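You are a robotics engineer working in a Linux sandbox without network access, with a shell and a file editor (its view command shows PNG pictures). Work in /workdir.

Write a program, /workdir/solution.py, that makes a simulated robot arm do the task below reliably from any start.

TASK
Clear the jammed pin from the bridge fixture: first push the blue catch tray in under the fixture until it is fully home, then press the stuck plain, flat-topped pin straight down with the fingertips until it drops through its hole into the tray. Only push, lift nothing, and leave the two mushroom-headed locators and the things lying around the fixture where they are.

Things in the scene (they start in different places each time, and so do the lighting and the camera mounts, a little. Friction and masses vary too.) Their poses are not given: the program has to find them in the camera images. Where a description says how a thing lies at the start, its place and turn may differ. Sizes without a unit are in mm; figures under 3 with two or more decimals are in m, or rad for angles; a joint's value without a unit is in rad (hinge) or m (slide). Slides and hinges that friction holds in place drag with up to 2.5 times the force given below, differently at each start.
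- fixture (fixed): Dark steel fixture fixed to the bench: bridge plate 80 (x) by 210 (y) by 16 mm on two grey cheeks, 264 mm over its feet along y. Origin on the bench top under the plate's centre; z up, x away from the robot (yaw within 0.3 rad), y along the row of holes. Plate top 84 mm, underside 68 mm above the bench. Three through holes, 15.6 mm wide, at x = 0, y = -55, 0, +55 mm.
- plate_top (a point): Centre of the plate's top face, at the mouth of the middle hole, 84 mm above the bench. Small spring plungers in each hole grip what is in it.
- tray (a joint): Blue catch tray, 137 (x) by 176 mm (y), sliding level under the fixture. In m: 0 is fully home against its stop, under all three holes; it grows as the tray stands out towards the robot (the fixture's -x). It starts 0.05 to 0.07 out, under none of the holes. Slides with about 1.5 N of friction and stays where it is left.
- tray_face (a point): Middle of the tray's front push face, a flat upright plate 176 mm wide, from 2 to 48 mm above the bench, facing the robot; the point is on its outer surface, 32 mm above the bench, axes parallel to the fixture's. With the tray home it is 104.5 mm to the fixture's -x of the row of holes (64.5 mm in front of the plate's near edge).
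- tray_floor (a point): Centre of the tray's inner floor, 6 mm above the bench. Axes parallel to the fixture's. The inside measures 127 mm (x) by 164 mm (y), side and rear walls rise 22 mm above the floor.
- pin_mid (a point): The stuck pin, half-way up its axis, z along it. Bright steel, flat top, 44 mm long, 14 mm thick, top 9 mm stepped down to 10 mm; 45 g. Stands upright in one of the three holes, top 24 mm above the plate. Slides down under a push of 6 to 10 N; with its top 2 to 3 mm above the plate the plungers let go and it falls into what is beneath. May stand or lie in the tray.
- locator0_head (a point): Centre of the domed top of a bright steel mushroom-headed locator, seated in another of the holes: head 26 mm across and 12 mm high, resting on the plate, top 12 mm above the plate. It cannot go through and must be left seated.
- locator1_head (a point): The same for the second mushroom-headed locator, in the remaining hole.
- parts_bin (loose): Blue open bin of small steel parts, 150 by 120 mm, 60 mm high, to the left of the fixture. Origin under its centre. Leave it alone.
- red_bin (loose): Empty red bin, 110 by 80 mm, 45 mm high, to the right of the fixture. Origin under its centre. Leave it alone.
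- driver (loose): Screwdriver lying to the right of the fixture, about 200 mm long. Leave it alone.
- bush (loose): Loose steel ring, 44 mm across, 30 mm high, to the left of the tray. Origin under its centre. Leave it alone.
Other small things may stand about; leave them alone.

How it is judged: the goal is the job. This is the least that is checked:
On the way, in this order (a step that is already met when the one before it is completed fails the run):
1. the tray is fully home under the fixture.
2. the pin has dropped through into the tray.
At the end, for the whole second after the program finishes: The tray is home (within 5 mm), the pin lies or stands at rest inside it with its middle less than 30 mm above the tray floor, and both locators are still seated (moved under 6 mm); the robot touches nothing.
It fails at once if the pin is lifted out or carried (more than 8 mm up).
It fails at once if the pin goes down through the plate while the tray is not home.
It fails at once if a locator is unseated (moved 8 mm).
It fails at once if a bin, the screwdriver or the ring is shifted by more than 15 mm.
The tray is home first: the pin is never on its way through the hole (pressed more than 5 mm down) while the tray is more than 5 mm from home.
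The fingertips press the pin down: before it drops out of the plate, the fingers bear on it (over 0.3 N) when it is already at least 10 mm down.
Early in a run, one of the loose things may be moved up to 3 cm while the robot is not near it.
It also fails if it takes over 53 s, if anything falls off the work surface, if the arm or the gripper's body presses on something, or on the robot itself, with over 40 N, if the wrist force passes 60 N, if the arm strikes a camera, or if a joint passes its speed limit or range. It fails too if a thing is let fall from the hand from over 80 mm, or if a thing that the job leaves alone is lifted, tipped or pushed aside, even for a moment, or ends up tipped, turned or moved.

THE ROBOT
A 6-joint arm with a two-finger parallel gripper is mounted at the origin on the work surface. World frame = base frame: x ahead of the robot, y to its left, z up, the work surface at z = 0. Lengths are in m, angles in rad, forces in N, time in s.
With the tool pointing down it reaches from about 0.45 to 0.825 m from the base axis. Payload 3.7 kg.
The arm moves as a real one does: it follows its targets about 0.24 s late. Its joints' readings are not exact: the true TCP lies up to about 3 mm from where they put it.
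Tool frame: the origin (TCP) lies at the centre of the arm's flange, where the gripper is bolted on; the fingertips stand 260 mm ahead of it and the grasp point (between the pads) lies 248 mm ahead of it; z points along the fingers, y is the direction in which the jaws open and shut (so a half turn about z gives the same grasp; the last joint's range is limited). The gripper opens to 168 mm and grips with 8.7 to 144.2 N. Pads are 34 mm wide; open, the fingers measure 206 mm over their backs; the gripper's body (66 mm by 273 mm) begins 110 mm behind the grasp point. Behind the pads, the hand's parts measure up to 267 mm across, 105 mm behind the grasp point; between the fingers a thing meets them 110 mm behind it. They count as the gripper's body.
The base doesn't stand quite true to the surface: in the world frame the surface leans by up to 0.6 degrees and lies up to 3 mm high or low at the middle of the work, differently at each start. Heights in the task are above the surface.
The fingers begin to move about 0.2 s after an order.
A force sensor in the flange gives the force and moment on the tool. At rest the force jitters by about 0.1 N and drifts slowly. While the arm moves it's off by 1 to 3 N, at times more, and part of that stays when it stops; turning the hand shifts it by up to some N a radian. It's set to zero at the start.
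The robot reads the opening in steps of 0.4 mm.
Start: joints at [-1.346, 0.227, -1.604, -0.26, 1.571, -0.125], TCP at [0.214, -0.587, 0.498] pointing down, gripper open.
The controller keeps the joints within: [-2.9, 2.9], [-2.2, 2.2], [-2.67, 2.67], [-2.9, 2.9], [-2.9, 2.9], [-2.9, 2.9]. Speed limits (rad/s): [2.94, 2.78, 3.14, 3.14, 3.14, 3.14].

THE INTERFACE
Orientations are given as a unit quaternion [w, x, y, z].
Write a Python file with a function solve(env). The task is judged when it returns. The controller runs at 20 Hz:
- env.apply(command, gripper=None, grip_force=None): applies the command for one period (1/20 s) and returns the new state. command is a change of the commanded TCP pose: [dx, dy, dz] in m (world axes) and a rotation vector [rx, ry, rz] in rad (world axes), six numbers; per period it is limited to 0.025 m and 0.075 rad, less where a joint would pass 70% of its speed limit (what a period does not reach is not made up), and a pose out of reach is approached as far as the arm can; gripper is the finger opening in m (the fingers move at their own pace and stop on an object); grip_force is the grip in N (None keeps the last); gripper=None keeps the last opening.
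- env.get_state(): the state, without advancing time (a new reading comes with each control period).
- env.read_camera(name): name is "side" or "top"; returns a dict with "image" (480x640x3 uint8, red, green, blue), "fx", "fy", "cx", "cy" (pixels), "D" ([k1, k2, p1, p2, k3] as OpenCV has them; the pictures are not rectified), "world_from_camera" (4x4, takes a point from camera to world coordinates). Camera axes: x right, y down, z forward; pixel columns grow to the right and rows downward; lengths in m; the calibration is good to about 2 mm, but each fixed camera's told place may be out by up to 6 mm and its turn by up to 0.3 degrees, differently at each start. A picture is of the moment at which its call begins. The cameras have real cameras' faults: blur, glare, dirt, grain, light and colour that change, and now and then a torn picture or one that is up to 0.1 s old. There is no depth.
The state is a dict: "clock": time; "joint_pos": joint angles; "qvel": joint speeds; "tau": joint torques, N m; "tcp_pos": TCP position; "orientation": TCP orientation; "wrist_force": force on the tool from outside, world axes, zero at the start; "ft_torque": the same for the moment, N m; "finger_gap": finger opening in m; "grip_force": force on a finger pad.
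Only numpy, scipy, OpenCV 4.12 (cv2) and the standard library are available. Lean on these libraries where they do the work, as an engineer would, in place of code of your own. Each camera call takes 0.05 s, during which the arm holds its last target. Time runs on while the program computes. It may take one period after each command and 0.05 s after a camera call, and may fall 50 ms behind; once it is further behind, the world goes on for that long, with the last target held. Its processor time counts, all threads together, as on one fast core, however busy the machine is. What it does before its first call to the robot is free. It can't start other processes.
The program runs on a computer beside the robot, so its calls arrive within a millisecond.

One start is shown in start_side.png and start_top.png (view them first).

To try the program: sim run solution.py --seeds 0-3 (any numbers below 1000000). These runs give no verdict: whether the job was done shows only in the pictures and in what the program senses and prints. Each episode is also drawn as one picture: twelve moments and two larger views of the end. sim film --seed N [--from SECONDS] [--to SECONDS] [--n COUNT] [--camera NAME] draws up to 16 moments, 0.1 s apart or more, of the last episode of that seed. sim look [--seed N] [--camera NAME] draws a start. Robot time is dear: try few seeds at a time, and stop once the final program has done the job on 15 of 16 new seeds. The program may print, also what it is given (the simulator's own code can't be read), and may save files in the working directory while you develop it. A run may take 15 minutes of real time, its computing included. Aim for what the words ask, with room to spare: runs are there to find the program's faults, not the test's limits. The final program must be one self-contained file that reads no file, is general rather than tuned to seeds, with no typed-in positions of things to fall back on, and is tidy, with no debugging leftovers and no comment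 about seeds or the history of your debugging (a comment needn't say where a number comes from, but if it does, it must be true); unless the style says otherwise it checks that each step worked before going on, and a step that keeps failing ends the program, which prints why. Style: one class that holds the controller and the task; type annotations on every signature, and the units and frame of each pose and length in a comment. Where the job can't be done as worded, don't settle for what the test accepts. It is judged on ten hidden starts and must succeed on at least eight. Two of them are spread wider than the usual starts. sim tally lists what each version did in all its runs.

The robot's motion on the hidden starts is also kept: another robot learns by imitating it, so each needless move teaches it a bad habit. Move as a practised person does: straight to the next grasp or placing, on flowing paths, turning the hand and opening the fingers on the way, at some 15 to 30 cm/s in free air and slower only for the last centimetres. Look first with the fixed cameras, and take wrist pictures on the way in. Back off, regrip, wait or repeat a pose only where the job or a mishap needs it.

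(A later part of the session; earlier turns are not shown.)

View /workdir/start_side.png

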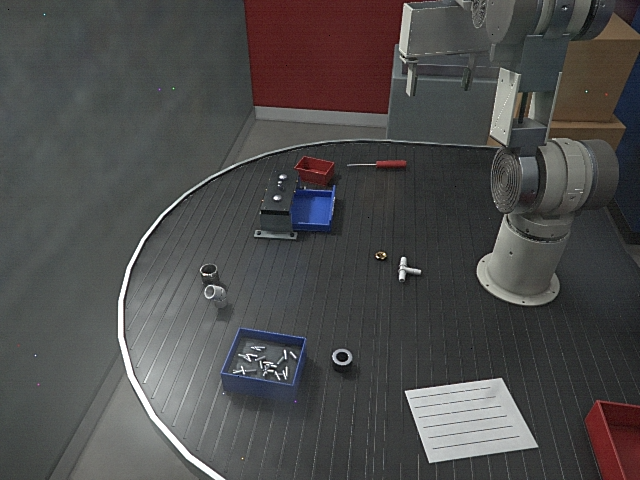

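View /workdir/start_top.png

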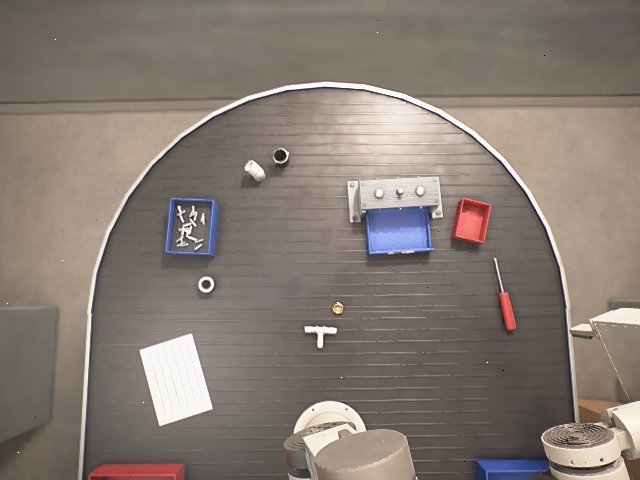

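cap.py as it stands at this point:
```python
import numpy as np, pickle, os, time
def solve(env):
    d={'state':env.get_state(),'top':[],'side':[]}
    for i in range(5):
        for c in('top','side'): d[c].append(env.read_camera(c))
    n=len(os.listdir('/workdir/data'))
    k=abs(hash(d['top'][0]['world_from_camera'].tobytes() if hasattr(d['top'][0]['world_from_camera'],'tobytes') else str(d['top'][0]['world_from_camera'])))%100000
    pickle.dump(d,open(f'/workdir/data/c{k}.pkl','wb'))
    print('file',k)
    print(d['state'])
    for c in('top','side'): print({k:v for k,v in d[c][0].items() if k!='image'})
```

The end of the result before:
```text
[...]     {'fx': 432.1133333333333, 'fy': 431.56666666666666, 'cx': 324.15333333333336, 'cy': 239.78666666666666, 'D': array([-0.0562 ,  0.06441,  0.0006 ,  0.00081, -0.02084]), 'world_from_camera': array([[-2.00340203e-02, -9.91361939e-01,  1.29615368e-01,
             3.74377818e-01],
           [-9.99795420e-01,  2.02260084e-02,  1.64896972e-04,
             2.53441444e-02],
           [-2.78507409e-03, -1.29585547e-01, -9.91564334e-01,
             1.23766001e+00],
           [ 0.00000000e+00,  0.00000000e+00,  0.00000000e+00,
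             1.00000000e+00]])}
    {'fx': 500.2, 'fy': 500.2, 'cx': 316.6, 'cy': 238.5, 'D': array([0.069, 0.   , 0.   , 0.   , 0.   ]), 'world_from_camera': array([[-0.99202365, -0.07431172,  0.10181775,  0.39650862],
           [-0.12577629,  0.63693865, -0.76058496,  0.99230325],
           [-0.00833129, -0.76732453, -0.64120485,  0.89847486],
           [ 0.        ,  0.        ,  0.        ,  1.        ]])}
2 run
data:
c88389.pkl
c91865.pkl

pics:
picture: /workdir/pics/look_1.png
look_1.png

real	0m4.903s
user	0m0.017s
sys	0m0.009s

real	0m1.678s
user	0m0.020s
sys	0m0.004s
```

```bash
cd /workdir; mv data/c91865.pkl data/s0.pkl; mv data/c88389.pkl data/s1.pkl
sed -i '/print(d\[/d;/for c in(.top.,.side.): print/d' cap.py
sim run cap.py --seeds 2-13 > cap.log; python3 - <<'E'
import re,os
t=open('cap.log').read()
for s,k in re.findall(r'seed (\d+):.*?file (\d+)',t,re.S): os.rename(f'data/c{k}.pkl',f'data/s{s}.pkl')
import pickle,cv2,numpy as np
for c in('top','side'):
    ims=[pickle.load(open(f'data/s{i}.pkl','rb'))[c][0]['image'][...,::-1] for i in range(12)]
    cv2.imwrite(f'pics/all_{c}.png',np.vstack([np.hstack(ims[i*3:i*3+3]) for i in range(4)]))
E
ls data; sim tally
```

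View /workdir/pics/all_top.png

View /workdir/pics/all_side.png

```text
s0.pkl
s1.pkl
s10.pkl
s11.pkl
s12.pkl
s13.pkl
s2.pkl
s3.pkl
s4.pkl
s5.pkl
s6.pkl
s7.pkl
s8.pkl
s9.pkl
version 1, cap.py: 2 runs, on seeds 0-1; peak wrist force 0 N, highest fall 0 mm, largest shift of a thing to be left alone 0 mm
version 2, cap.py: 12 runs, on seeds 2-13; peak wrist force 0 N, highest fall 0 mm, largest shift of a thing to be left alone 0 mm
The program as it stands hasn't run.
```

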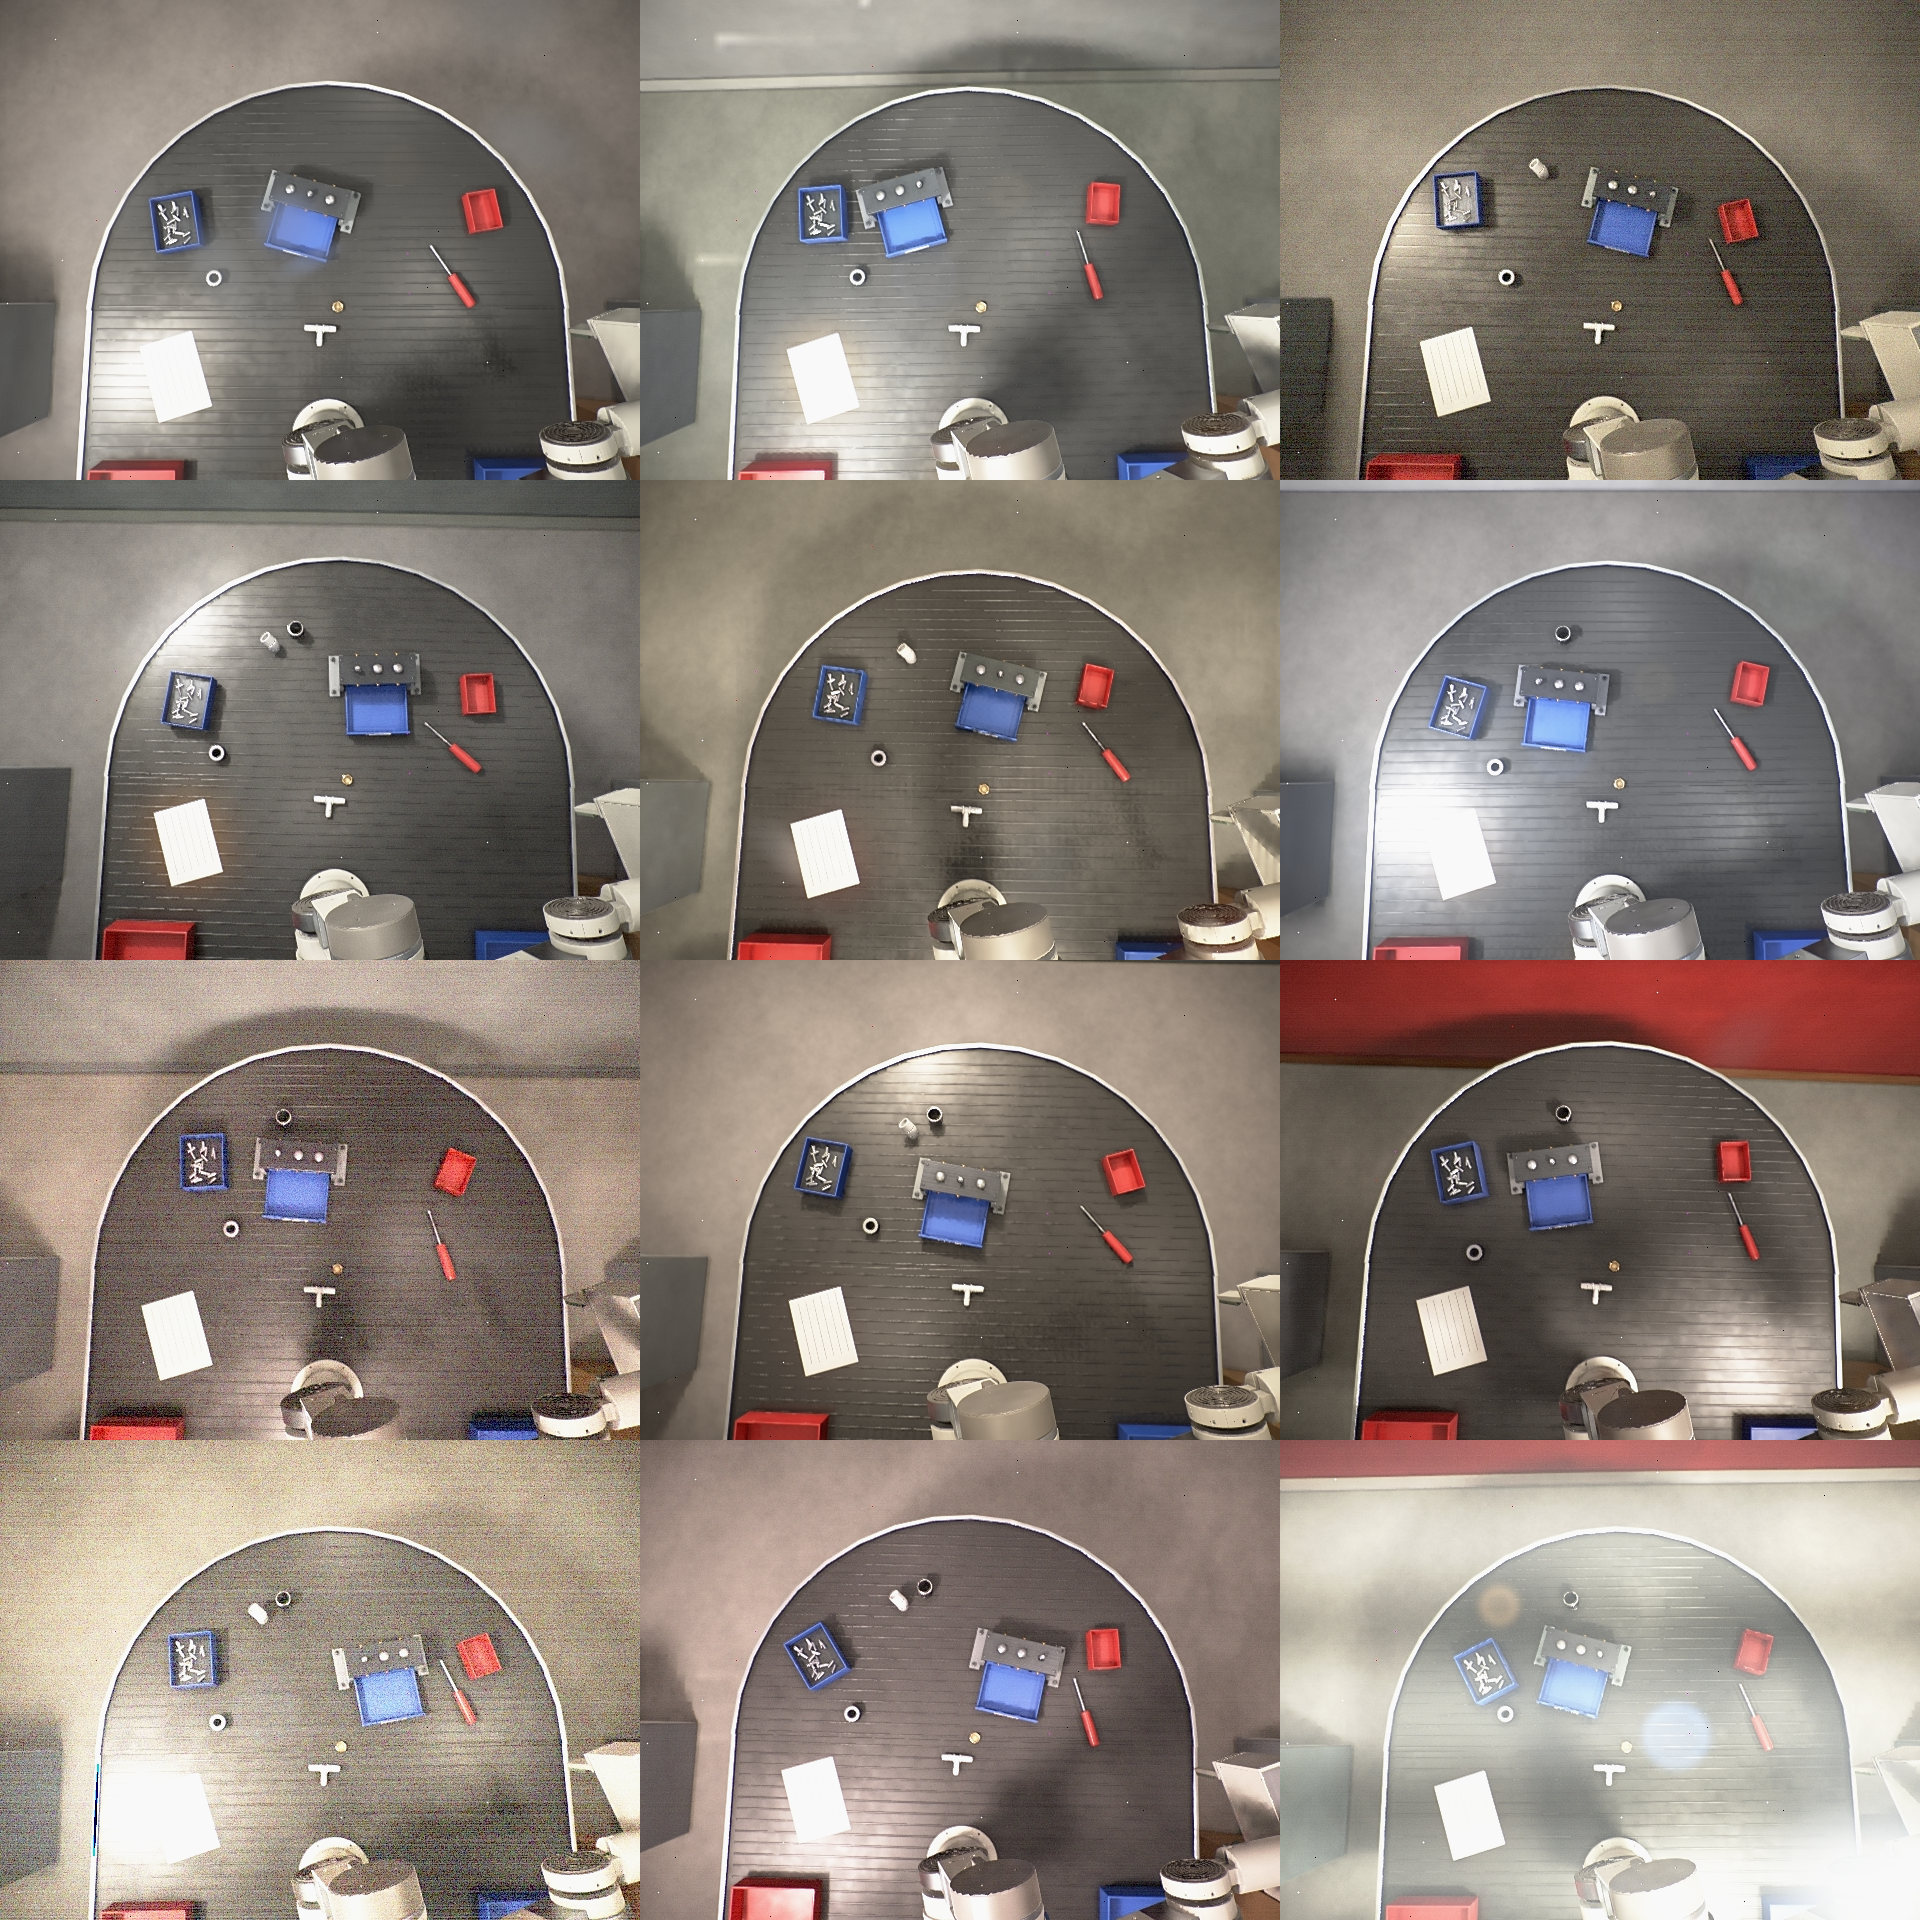

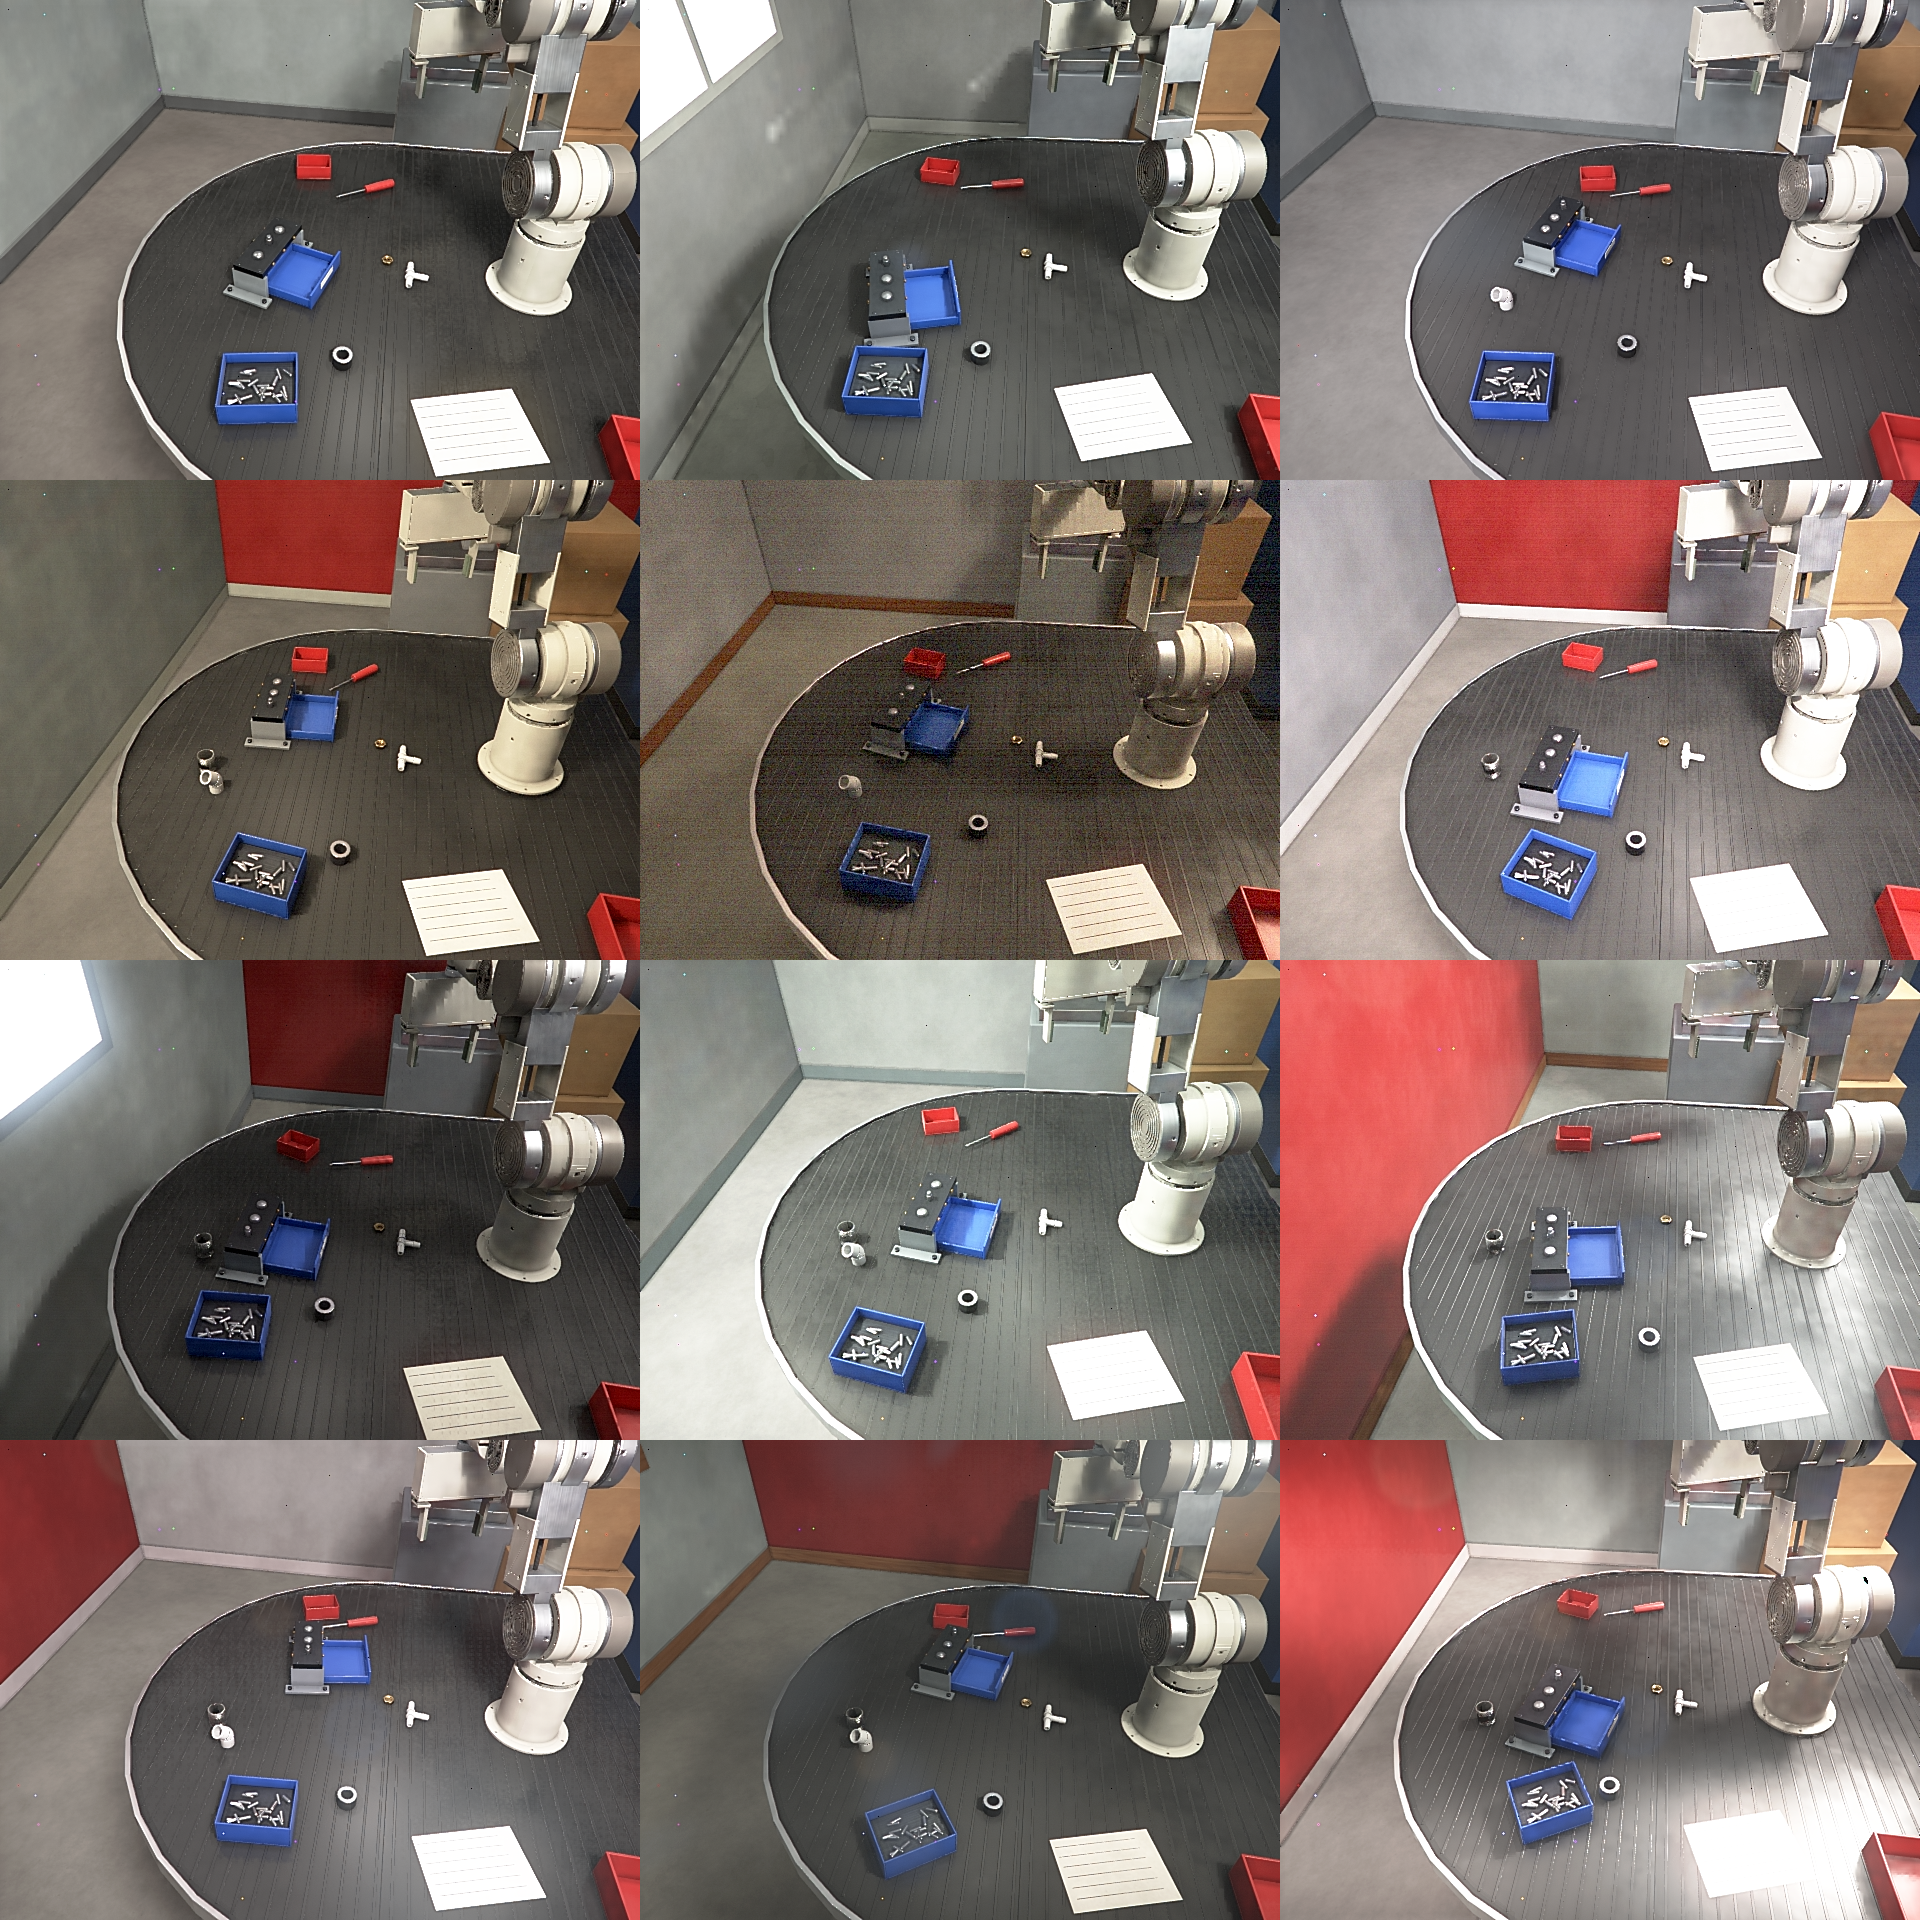

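```bash
cd /workdir; cat > util.py <<'E'
import pickle,cv2,numpy as np
def load(i): return pickle.load(open(f'/workdir/data/s{i}.pkl','rb'))
def med(fr): return np.median([f['image'] for f in fr],axis=0).astype(np.uint8)
def proj(c,P):
    T=np.linalg.inv(c['world_from_camera']);K=np.array([[c['fx'],0,c['cx']],[0,c['fy'],c['cy']],[0,0,1]])
    return cv2.projectPoints(np.asarray(P,float).reshape(-1,3),cv2.Rodrigues(T[:3,:3])[0],T[:3,3],K,c['D'])[0].reshape(-1,2)
E
python3 - <<'E'
from util import *
rows=[]
for i,(t,s) in {0:((308,215),(282,265)),7:((322,240),(308,255)),3:((375,215),(292,232))}.items():
    d=load(i);r=[]
    for c,p in(('top',t),('side',s),('side',(445,65))):
        im=med(d[c])[p[1]-60:p[1]+60,p[0]-65:p[0]+65,::-1]
        r.append(cv2.resize(im,None,fx=5,fy=5,interpolation=cv2.INTER_CUBIC))
    rows.append(np.hstack(r))
cv2.imwrite('pics/z.png',np.vstack(rows))
E
```

View /workdir/pics/z.png

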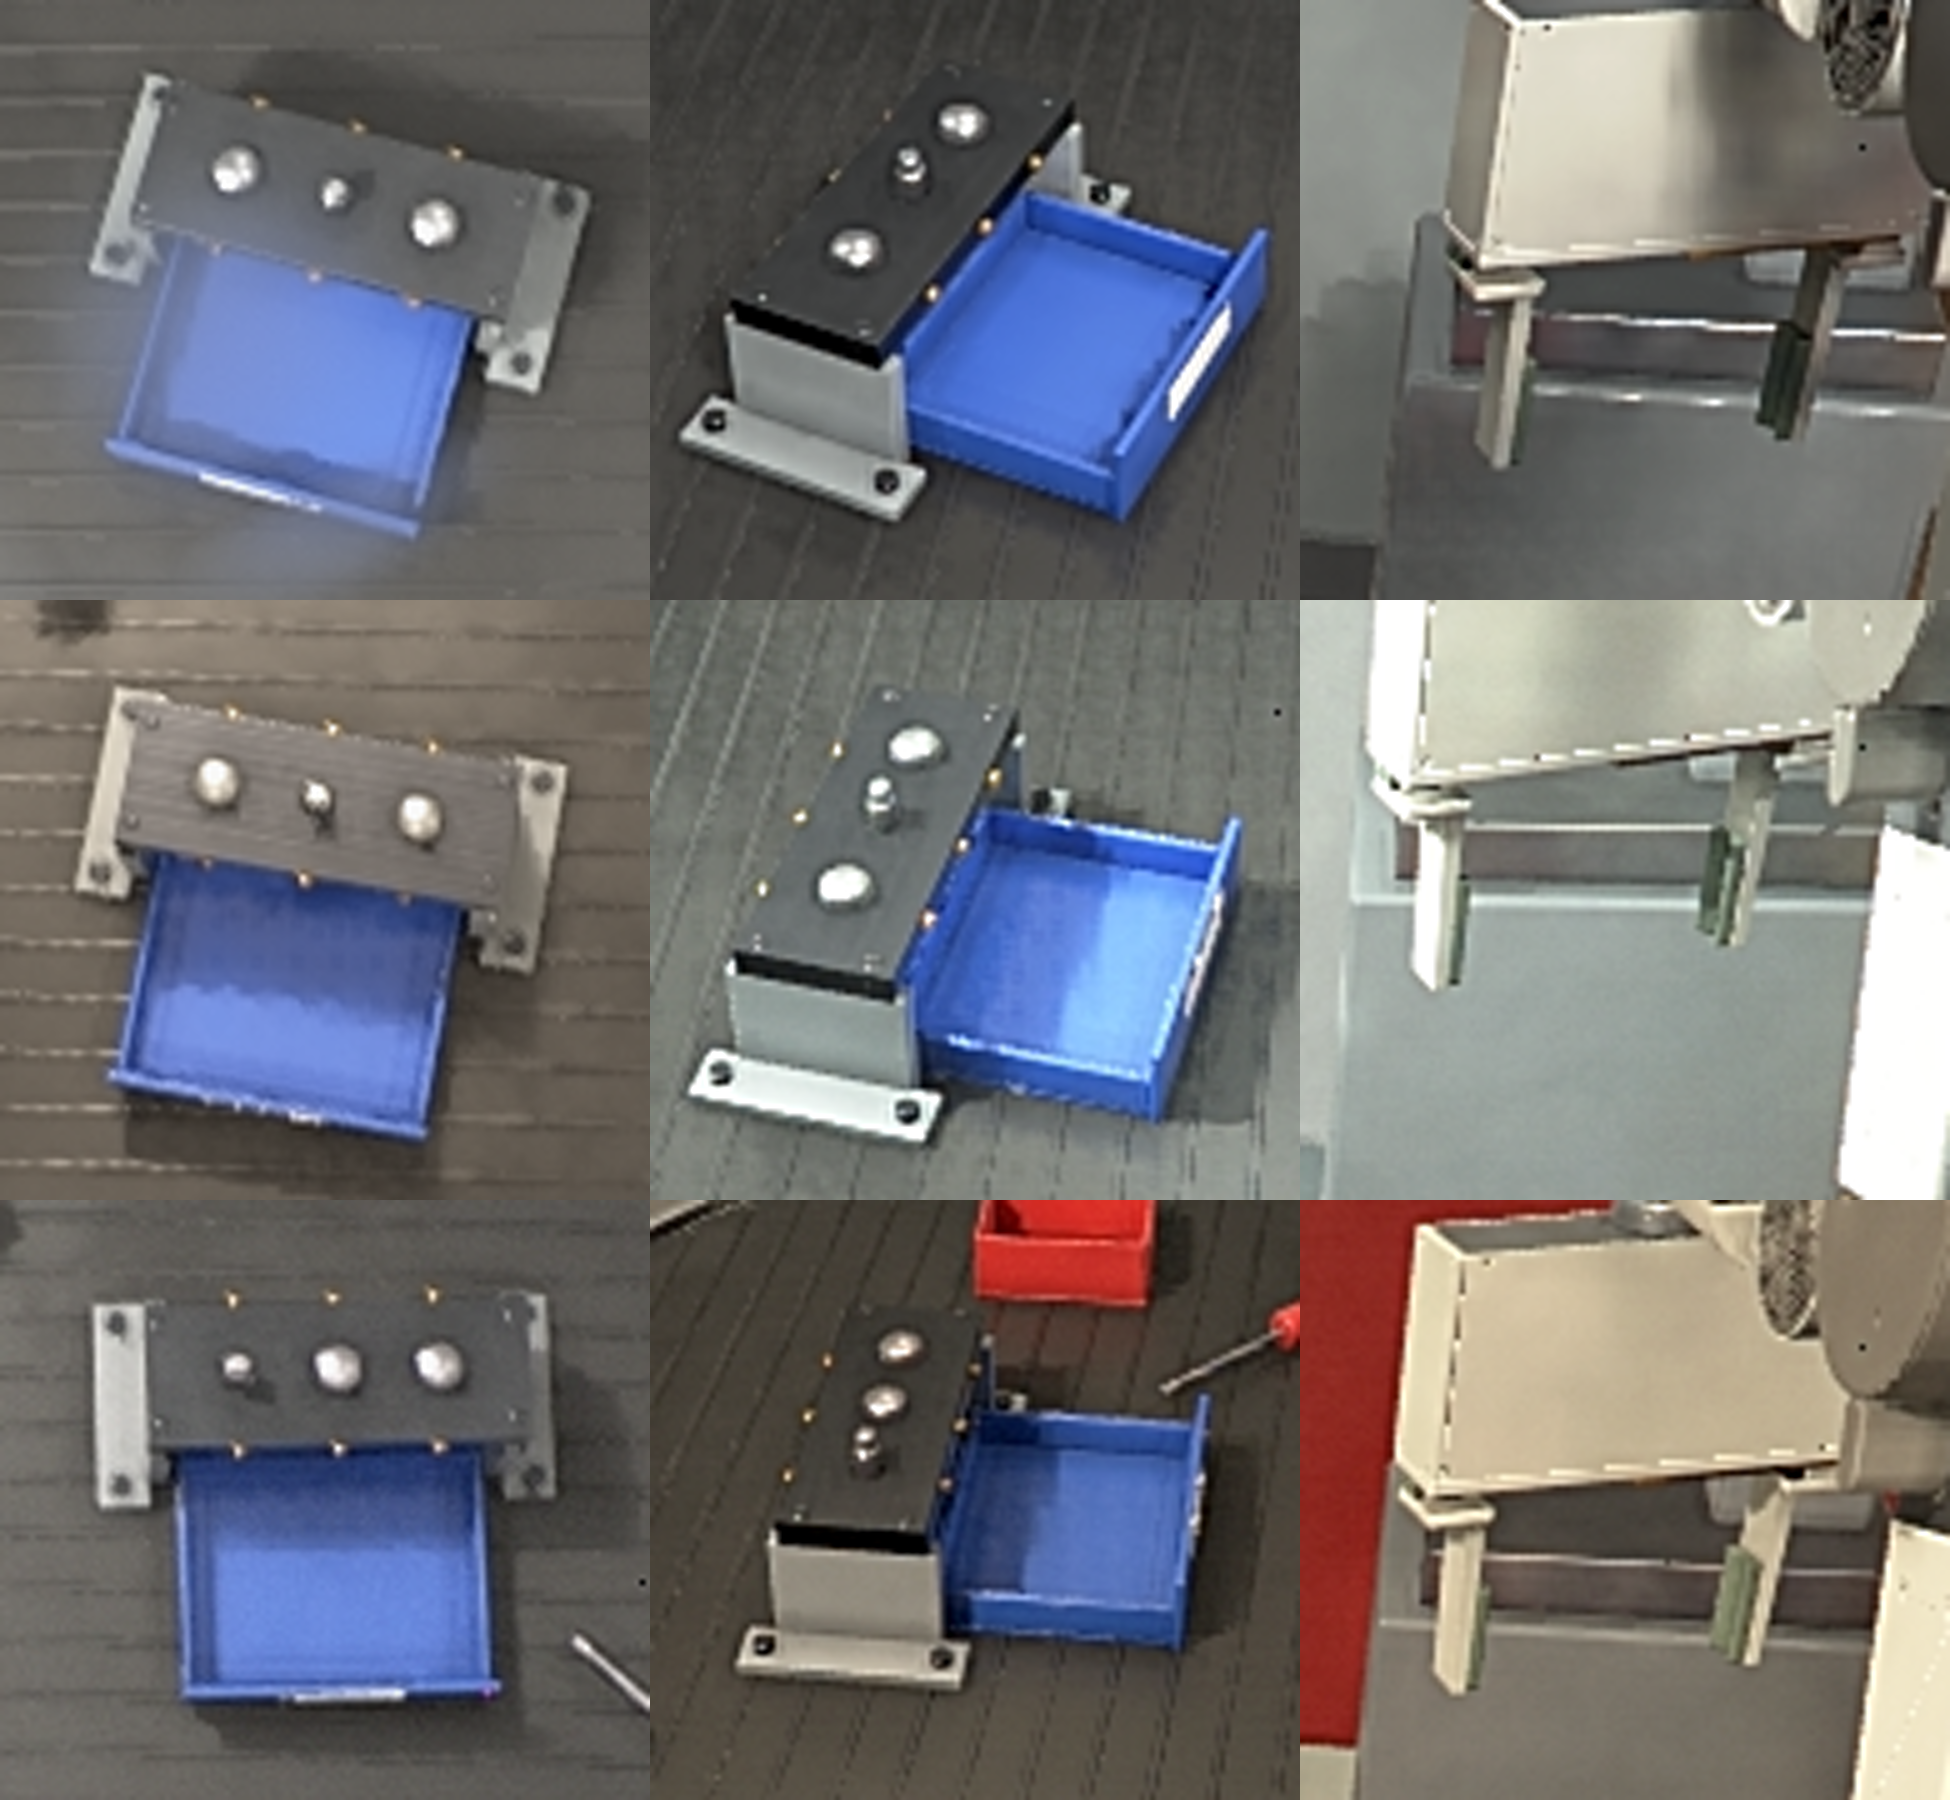

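```bash
cd /workdir; cat > vis.py <<'E'
import cv2, numpy as np, itertools, time
from scipy.spatial.transform import Rotation as Rot
from util import *
cv2.setNumThreads(1)
SS=4
DIM=dict(fx=.05,fz=.008,fy=.105,cx=.04,ci=.093,co=.105,ft=.006,ty=.086)
CORN=np.array(list(itertools.product((0,1),repeat=3)))
FACES={(0,0):[0,1,3,2],(0,1):[4,5,7,6],(1,0):[0,1,5,4],(1,1):[2,3,7,6],(2,1):[1,3,7,5]}
HY=(-.055,0,.055)
A=np.linspace(0,2*np.pi,12,endpoint=False)
def ring(y,r,z): return np.c_[r*np.cos(A),y+r*np.sin(A),np.full(12,z)]
def world(p,P): return Rot.from_euler('z',p[2]).apply(P)+[p[0],p[1],0]
def faces(eye,out,pin,D=DIM):
    f=-.1045-out
    low=[]
    for s in(-1,1):
        for x0,x1,y0,y1,z0,z1 in((-D['fx'],D['fx'],D['fy'],.132,0,D['fz']),(-D['cx'],D['cx'],D['ci'],D['co'],0,.068),(f+D['ft'],f+.137,.082,D['ty'],.002,.028)):
            low.append(np.sort([[x0,s*y0,z0],[x1,s*y1,z1]],axis=0))
    low.append(np.array([[f+.133,-.082,.006],[f+.137,.082,.028]]))
    low.sort(key=lambda b:-abs(b[:,1].mean()-eye[1]))
    B=[np.array([[f+.006,-.082,.002],[f+.133,.082,.006]])]+low+[np.array([[f,-.088,.002],[f+D['ft'],.088,.048]]),np.array([[-.04,-.105,.068],[.04,.105,.084]])]
    o=[]
    for b in B:
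        c=b[CORN,[0,1,2]]
        for (ax,s),i in FACES.items():
            o.append(c[i] if (eye[ax]>b[s,ax])==bool(s) else c[:0])
    for k,y in enumerate(HY):
        if k==pin: o+= [np.vstack([ring(y,.007,.084),ring(y,.007,.099)]),np.vstack([ring(y,.005,.099),ring(y,.005,.108)])]
        else: o+=[np.vstack([ring(y,.013,.084),ring(y,.012,.089)]),np.vstack([ring(y,.009,.092),ring(y,.004,.096)])]
    return o
def blue(im):
    f=cv2.GaussianBlur(im.astype(np.float32),(0,0),1)
    return np.clip((f[...,2]-f[...,:2].max(2))/(f[...,2]+20)/.2,0,1)
def coarse(cams):
    r=.004;xs=np.arange(.25,.95,r);ys=np.arange(-.5,.5,r)
    G=np.stack(np.meshgrid(xs,ys,[.02],indexing='ij'),-1)
    m=[]
    for c in cams:
        uv=proj(c,G).reshape(len(xs),len(ys),2).astype(np.float32)
        m.append(cv2.remap(blue(c['image']),uv,None,cv2.INTER_LINEAR))
    m=np.minimum(*m);best=None
    u,v=np.mgrid[-32:33,-32:33]*r
    for yaw in np.arange(-.48,.49,.04):
        a,b=abs(u*np.cos(yaw)+v*np.sin(yaw))-.066,abs(-u*np.sin(yaw)+v*np.cos(yaw))-.088
        d=np.maximum(a,b);t=np.where(d<0,1.,-1.*(d<.016)).astype(np.float32)/(d<0).sum()
        _,s,_,(j,i)=cv2.minMaxLoc(cv2.matchTemplate(m,t.astype(np.float32),cv2.TM_CCORR))
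        if best is None or s>best[0]: best=(s,np.array([xs[i+32]+.1*np.cos(yaw),ys[j+32]+.1*np.sin(yaw),yaw,.06]))
    return best
def polys(c,p,pin,o,D):
    eye=Rot.from_euler('z',-p[2]).apply(c['world_from_camera'][:3,3]-[p[0],p[1],0])
    F=faces(eye,p[3],pin,D)
    uv=((proj(c,world(p,np.vstack(F)))-o+.5)*SS-.5)*16
    return np.split(np.round(uv).astype(np.int32),np.cumsum([len(f) for f in F])[:-1])
def paint(can,P,cols):
    for q,col in zip(P,cols):
        if len(q): cv2.fillConvexPoly(can,cv2.convexHull(q),col,cv2.LINE_8,4)
    return can
def band(x,s): return cv2.GaussianBlur(x,(0,0),s)-cv2.GaussianBlur(x,(0,0),3*s)
def setup(c,p,pin,s,D=DIM,roi=None):
    uv=proj(c,world(p if roi is None else roi,np.array([[-.2,-.15,0],[.07,.15,.1]])[CORN,[0,1,2]]))
    o=np.maximum(uv.min(0).astype(int),0);e=uv.max(0).astype(int)
    im=c['image'][o[1]:e[1],o[0]:e[0]].astype(np.float32);h,w=im.shape[:2]
    P=polys(c,p,pin,o,D)
    lab=paint(np.zeros((h*SS,w*SS),np.uint8),P,range(1,len(P)+1))[SS//2::SS,SS//2::SS].ravel()
    n=np.bincount(lab,minlength=len(P)+1)
    cols=np.stack([(np.bincount(lab,im[...,k].ravel(),len(P)+1)+.01*im[...,k].mean())/(n+.01) for k in range(3)],1).tolist()
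    bg=np.full((h*SS,w*SS,3),cols[0],np.uint8)
    def ren(q): return cv2.resize(paint(bg.copy(),polys(c,q,pin,o,D),cols[1:]),(w,h),interpolation=cv2.INTER_AREA).astype(np.float32)
    def res(q): return band(ren(q)-im,s).ravel()
    return im,ren,res
ST=np.array([.001,.001,.01,.001])
def fit(c,p,pin,sig,D=DIM):
    for s in sig:
        im,ren,res=setup(c,p,pin,s,D)
        r=res(p);J=np.stack([(res(p+d)-res(p-d))/2 for d in np.diag(ST)],1)
        w=1/np.sqrt(1+(r/10)**2)
        p=p-ST*np.linalg.solve(J.T@(J*w[:,None]),J.T@(r*w))*1.3
    return p,1-(r**2).sum()/(band(im,s)**2).sum()
def cams(i,n=3):
    d=load(i);return [dict(d[k][0],image=med(d[k][:n])) for k in('top','side')]
if __name__=='__main__':
    np.set_printoptions(precision=4,suppress=True,linewidth=200);T=[];R={}
    for i in range(14):
        C=cams(i);t=time.time();s,p0=coarse(C);t1=time.time();row=[];o=[]
        for c in C:
            p,q=fit(c,p0,-1,(2.5,2.5,1.5,1.5,1,1))
            e=np.array([(setup(c,p,k,.8)[2](p)**2).sum() for k in range(3)]);e=(e-e.min())/1000
            o.append((p,q,e))
            im,ren,_=setup(c,p,e.argmin(),1)
            row+=[cv2.resize(x.astype(np.uint8),(240,240),interpolation=cv2.INTER_CUBIC) for x in(im,ren(p))]
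        T.append(np.hstack(row));R[i]=o
        print(i,'%.2f'%s,o[0][0],(o[0][0]-p0).round(3),(o[1][0]-o[0][0]),'%.2f %.2f'%(o[0][1],o[1][1]),o[0][2].round(),o[1][2].round(),'%.2f %.2f'%(t1-t,time.time()-t1))
    pickle.dump(R,open('fits.pkl','wb'))
    cv2.imwrite('pics/z.png',np.vstack([np.hstack(T[i:i+2]) for i in range(0,14,2)])[...,::-1])
E
python3 vis.py
```

View /workdir/pics/z.png

```text
0 0.81 [ 0.6516  0.049  -0.2749  0.0561] [-0.008  0.001 -0.075 -0.004] [-0.0078  0.0002  0.0017 -0.0068] 0.50 0.44 [159.   0. 112.] [22. 21.  0.] 0.06 0.21
1 0.87 [0.6644 0.199  0.2555 0.0569] [-0.003  0.003  0.016 -0.003] [ 0.0044 -0.007  -0.009   0.0125] 0.37 0.31 [  0. 130. 122.] [17.  3.  0.] 0.05 0.20
2 0.89 [ 0.6716 -0.0616 -0.2293  0.0616] [-0.004 -0.002 -0.029  0.002] [0.0013 0.0058 0.009  0.0009] 0.49 0.40 [  0. 188. 214.] [ 0. 56.  3.] 0.04 0.20
3 0.84 [ 0.6522 -0.1044  0.0397  0.0683] [ 0.007 -0.    -0.04   0.008] [-0.0014 -0.0015 -0.0057 -0.0009] 0.43 0.42 [113. 133.   0.] [56.  1.  0.] 0.04 0.17
4 0.88 [ 0.6557 -0.0656 -0.2318  0.0623] [-0.008 -0.002 -0.032  0.002] [ 0.0033  0.0069  0.001  -0.0045] 0.41 0.26 [100.   0. 124.] [101.   0. 100.] 0.04 0.19
5 0.77 [ 0.615   0.134  -0.088   0.0537] [-0.007 -0.006 -0.048 -0.006] [ 0.0022  0.0002 -0.0393  0.0102] 0.30 0.38 [149. 139.   0.] [169. 222.   0.] 0.05 0.20
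6 0.89 [ 0.6529  0.0801 -0.0692  0.0503] [-0.001 -0.004 -0.029 -0.01 ] [0.0003 0.0015 0.0076 0.0127] 0.30 0.43 [192. 219.   0.] [176. 194.   0.] 0.04 0.19
7 0.90 [ 0.5769  0.0464 -0.1482  0.061 ] [-0.    -0.002 -0.028  0.001] [ 0.0041  0.0011 -0.0068  0.0058] 0.44 0.40 [106.   0. 100.] [203.   0. 260.] 0.04 0.20
8 0.90 [0.6232 0.1468 0.1558 0.0681] [ 0.006 -0.001 -0.004  0.008] [-0.0023 -0.0029 -0.0075 -0.0015] 0.52 0.34 [168.   0. 163.] [335.   0. 305.] 0.04 0.18
9 0.82 [ 0.5971 -0.1443  0.144   0.0726] [ 0.008  0.004 -0.016  0.013] [-0.0039  0.0132  0.0185 -0.004 ] 0.37 0.35 [136. 193.   0.] [35. 19.  0.] 0.05 0.17
10 0.86 [ 0.5813 -0.1451 -0.2042  0.0448] [ 0.001 -0.001 -0.004 -0.015] [0.0001 0.0103 0.0063 0.0188] 0.27 0.32 [  0. 143. 146.] [10.  0.  3.] 0.04 0.19
11 0.83 [ 0.6068  0.0974 -0.278   0.0643] [-0.003  0.001  0.002  0.004] [0.0101 0.0022 0.0103 0.0018] 0.33 0.21 [  0. 101.  85.] [  0. 254. 288.] 0.04 0.21
12 0.67 [ 0.6919 -0.0229 -0.1883  0.0546] [-0.009 -0.003 -0.028 -0.005] [0.0049 0.0014 0.0113 0.0037] 0.40 0.29 [170.   0. 167.] [212.   0. 324.] 0.04 0.19
13 0.92 [ 0.5589  0.132  -0.1202  0.0627] [-0.002  0.    -0.     0.003] [-0.0063 -0.0049 -0.0155 -0.0049] 0.27 0.28 [146.   0. 103.] [87. 30.  0.] 0.04 0.20
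```

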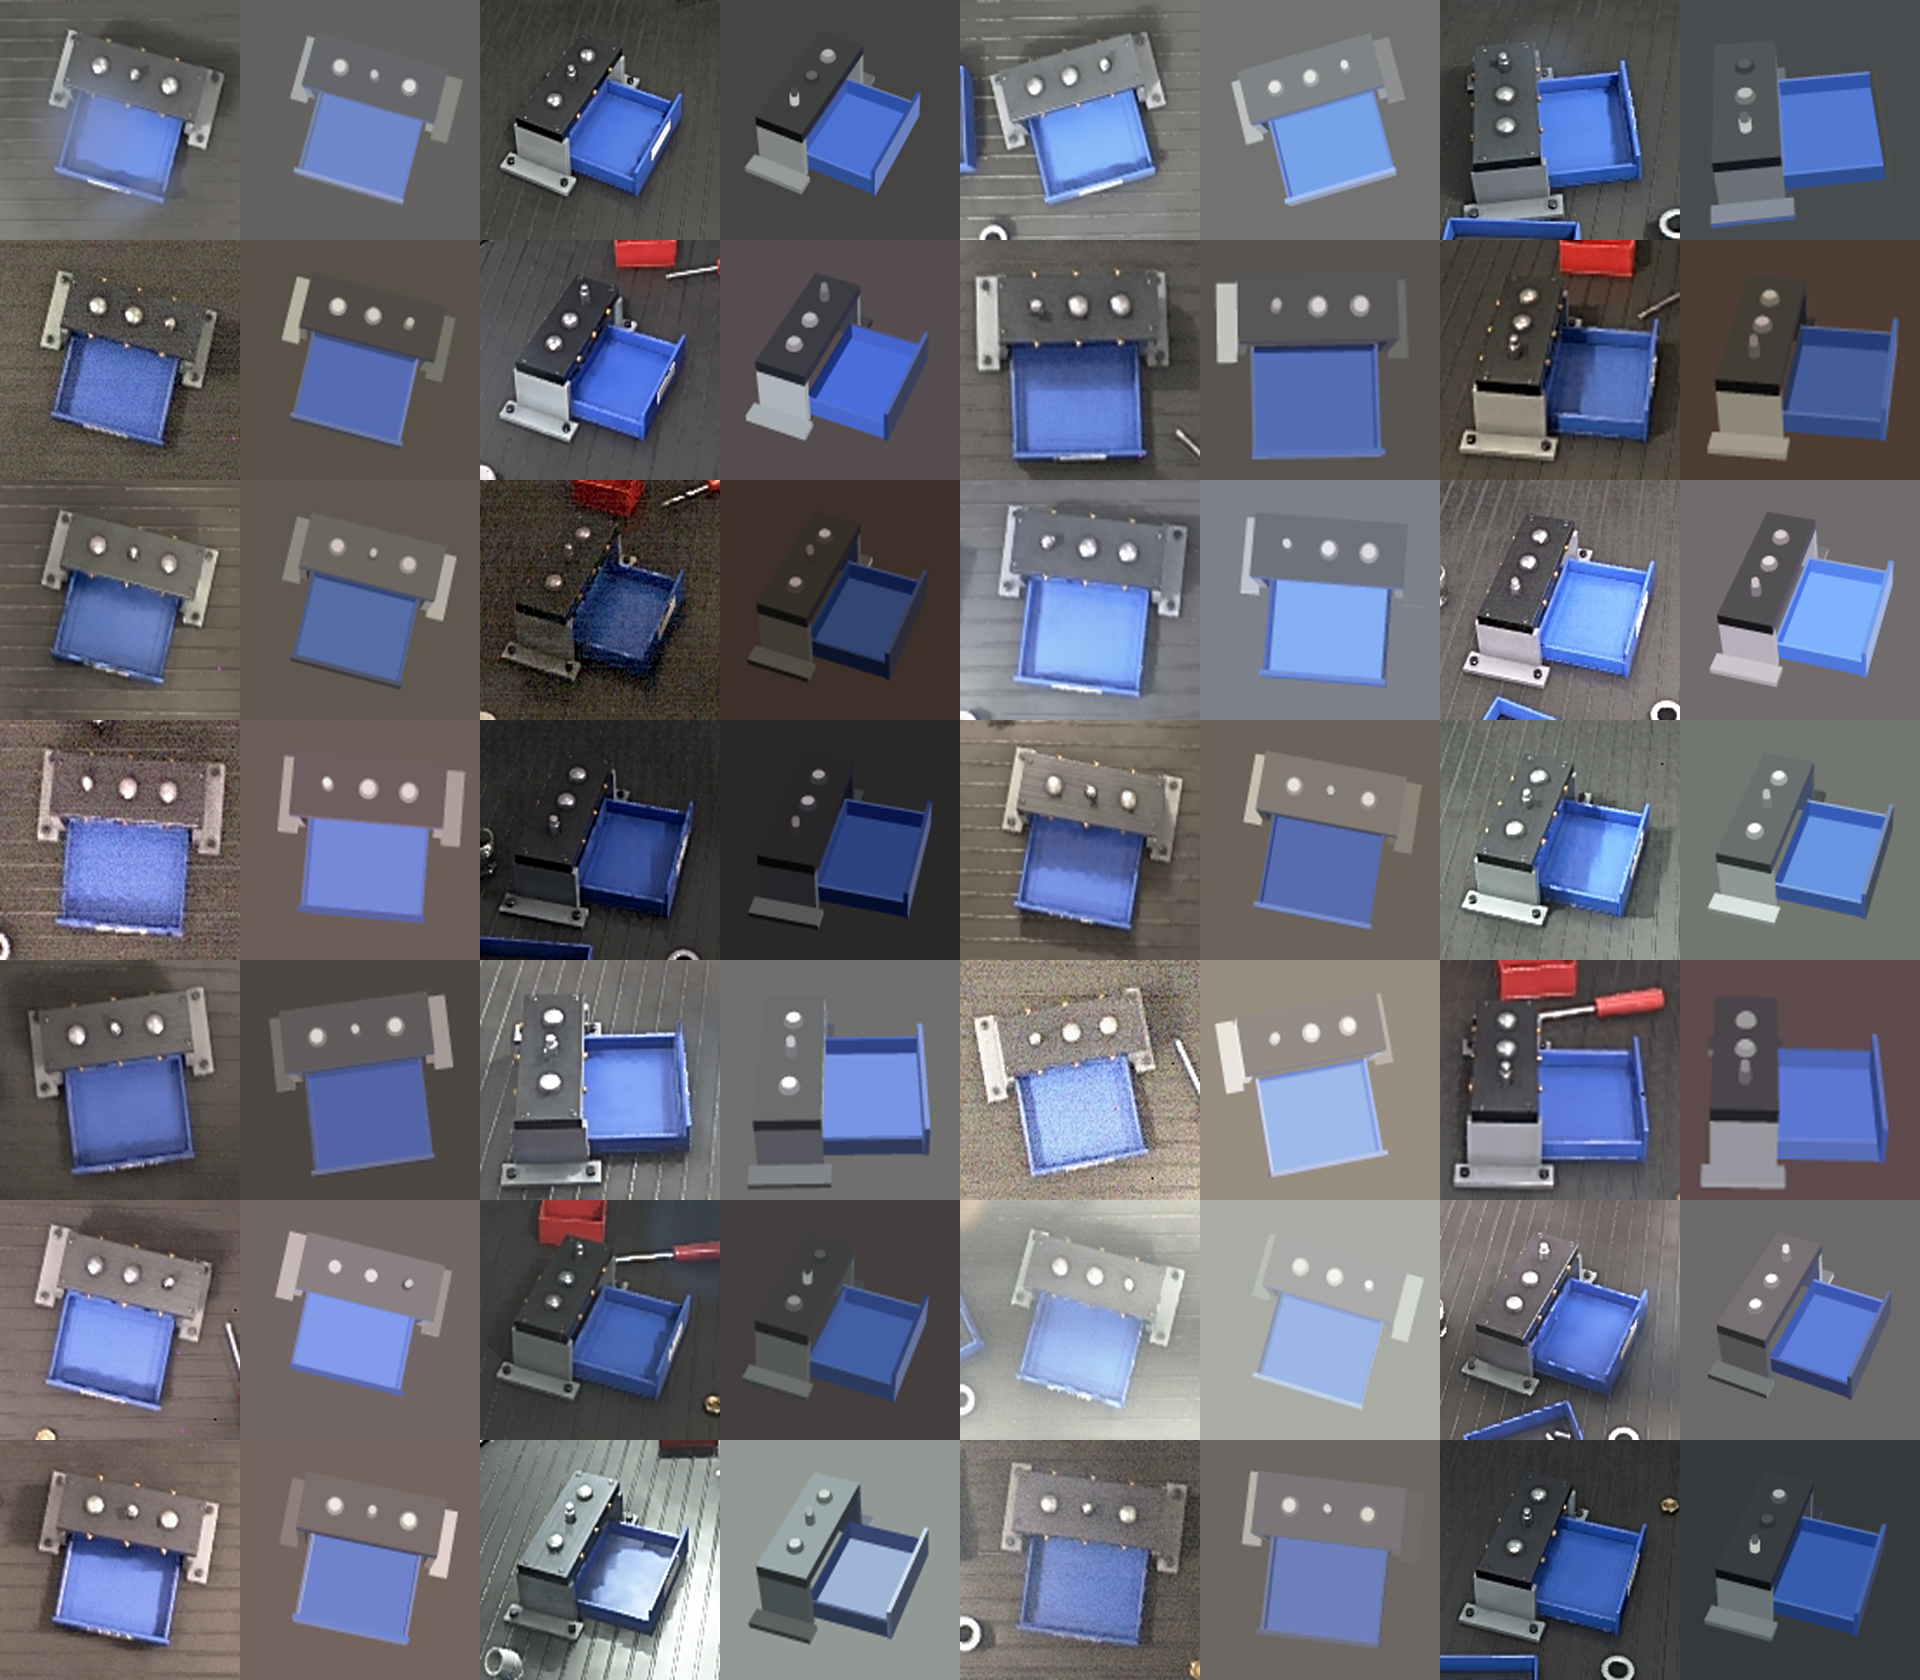

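```bash
cd /workdir; cat > dims.py <<'E'
from vis import *
np.set_printoptions(precision=4,suppress=True,linewidth=200)
R=pickle.load(open('fits.pkl','rb'));D=dict(DIM,fx=.06);S=[]
for i in range(14):
    pin=R[i][0][2].argmin()
    for c,o in zip(cams(i,5),R[i]): S.append([c,o[0],pin])
def cost(D):
    t=0
    for c,p,k in S:
        im,_,res=setup(c,p,k,1,D);t+=np.abs(res(p)).sum()/np.abs(band(im,1)).sum()
    return t
for it in range(3):
    for s in S: s[1]=fit(s[0],s[1],s[2],[2]*6+[1]*6,D)[0]
    for k in D:
        v=D[k]+np.array([-4,-2,-1,0,1,2,4])*1e-3
        D[k]=round(v[np.argmin([cost({**D,k:x}) for x in v])],4)
    print(D,cost(D))
for i in range(14): print(i,S[2*i][1],S[2*i+1][1]-S[2*i][1])
pickle.dump([(s[1],s[2]) for s in S],open('ref.pkl','wb'))
E
python3 dims.py
```

```text
{'fx': np.float64(0.06), 'fz': np.float64(0.007), 'fy': np.float64(0.103), 'cx': np.float64(0.044), 'ci': np.float64(0.093), 'co': np.float64(0.104), 'ft': np.float64(0.006), 'ty': np.float64(0.086)} 20.327253
{'fx': np.float64(0.06), 'fz': np.float64(0.006), 'fy': np.float64(0.103), 'cx': np.float64(0.044), 'ci': np.float64(0.092), 'co': np.float64(0.104), 'ft': np.float64(0.006), 'ty': np.float64(0.086)} 20.232828
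{'fx': np.float64(0.06), 'fz': np.float64(0.006), 'fy': np.float64(0.103), 'cx': np.float64(0.044), 'ci': np.float64(0.092), 'co': np.float64(0.104), 'ft': np.float64(0.006), 'ty': np.float64(0.086)} 20.209345
0 [ 0.6521  0.0489 -0.2744  0.0647] [-0.008   0.0005  0.0019 -0.0151]
1 [0.6649 0.1994 0.2552 0.0541] [ 0.0036 -0.0076 -0.0046  0.015 ]
2 [ 0.6712 -0.0614 -0.2325  0.0674] [ 0.0016  0.0058  0.0097 -0.0038]
3 [ 0.6521 -0.1044  0.0403  0.0678] [-0.0011 -0.0014 -0.0087 -0.0004]
4 [ 0.6563 -0.0662 -0.242   0.0668] [ 0.0051  0.0057  0.0104 -0.0006]
5 [ 0.6161  0.1345 -0.1226  0.0476] [ 0.0016 -0.0001 -0.0034  0.0169]
6 [ 0.6529  0.0803 -0.0652  0.0305] [ 0.0026  0.0003 -0.0065  0.0349]
7 [ 0.5768  0.0465 -0.1507  0.0611] [ 0.004   0.0005 -0.0064  0.0057]
8 [0.624  0.1469 0.1595 0.0687] [-0.002  -0.0046  0.0024 -0.001 ]
9 [ 0.5966 -0.1443  0.1465  0.0722] [-0.0044  0.0148  0.0168 -0.0043]
10 [ 0.5821 -0.1452 -0.2041  0.0365] [0.0001 0.0097 0.0054 0.0284]
11 [ 0.607   0.0973 -0.2628  0.0673] [ 0.0124  0.0009  0.0019 -0.0044]
12 [ 0.6925 -0.023  -0.187   0.0681] [ 0.0043 -0.0008  0.0219 -0.0027]
13 [ 0.5597  0.1322 -0.1308  0.0687] [-0.0072 -0.005  -0.0007 -0.0046]
```

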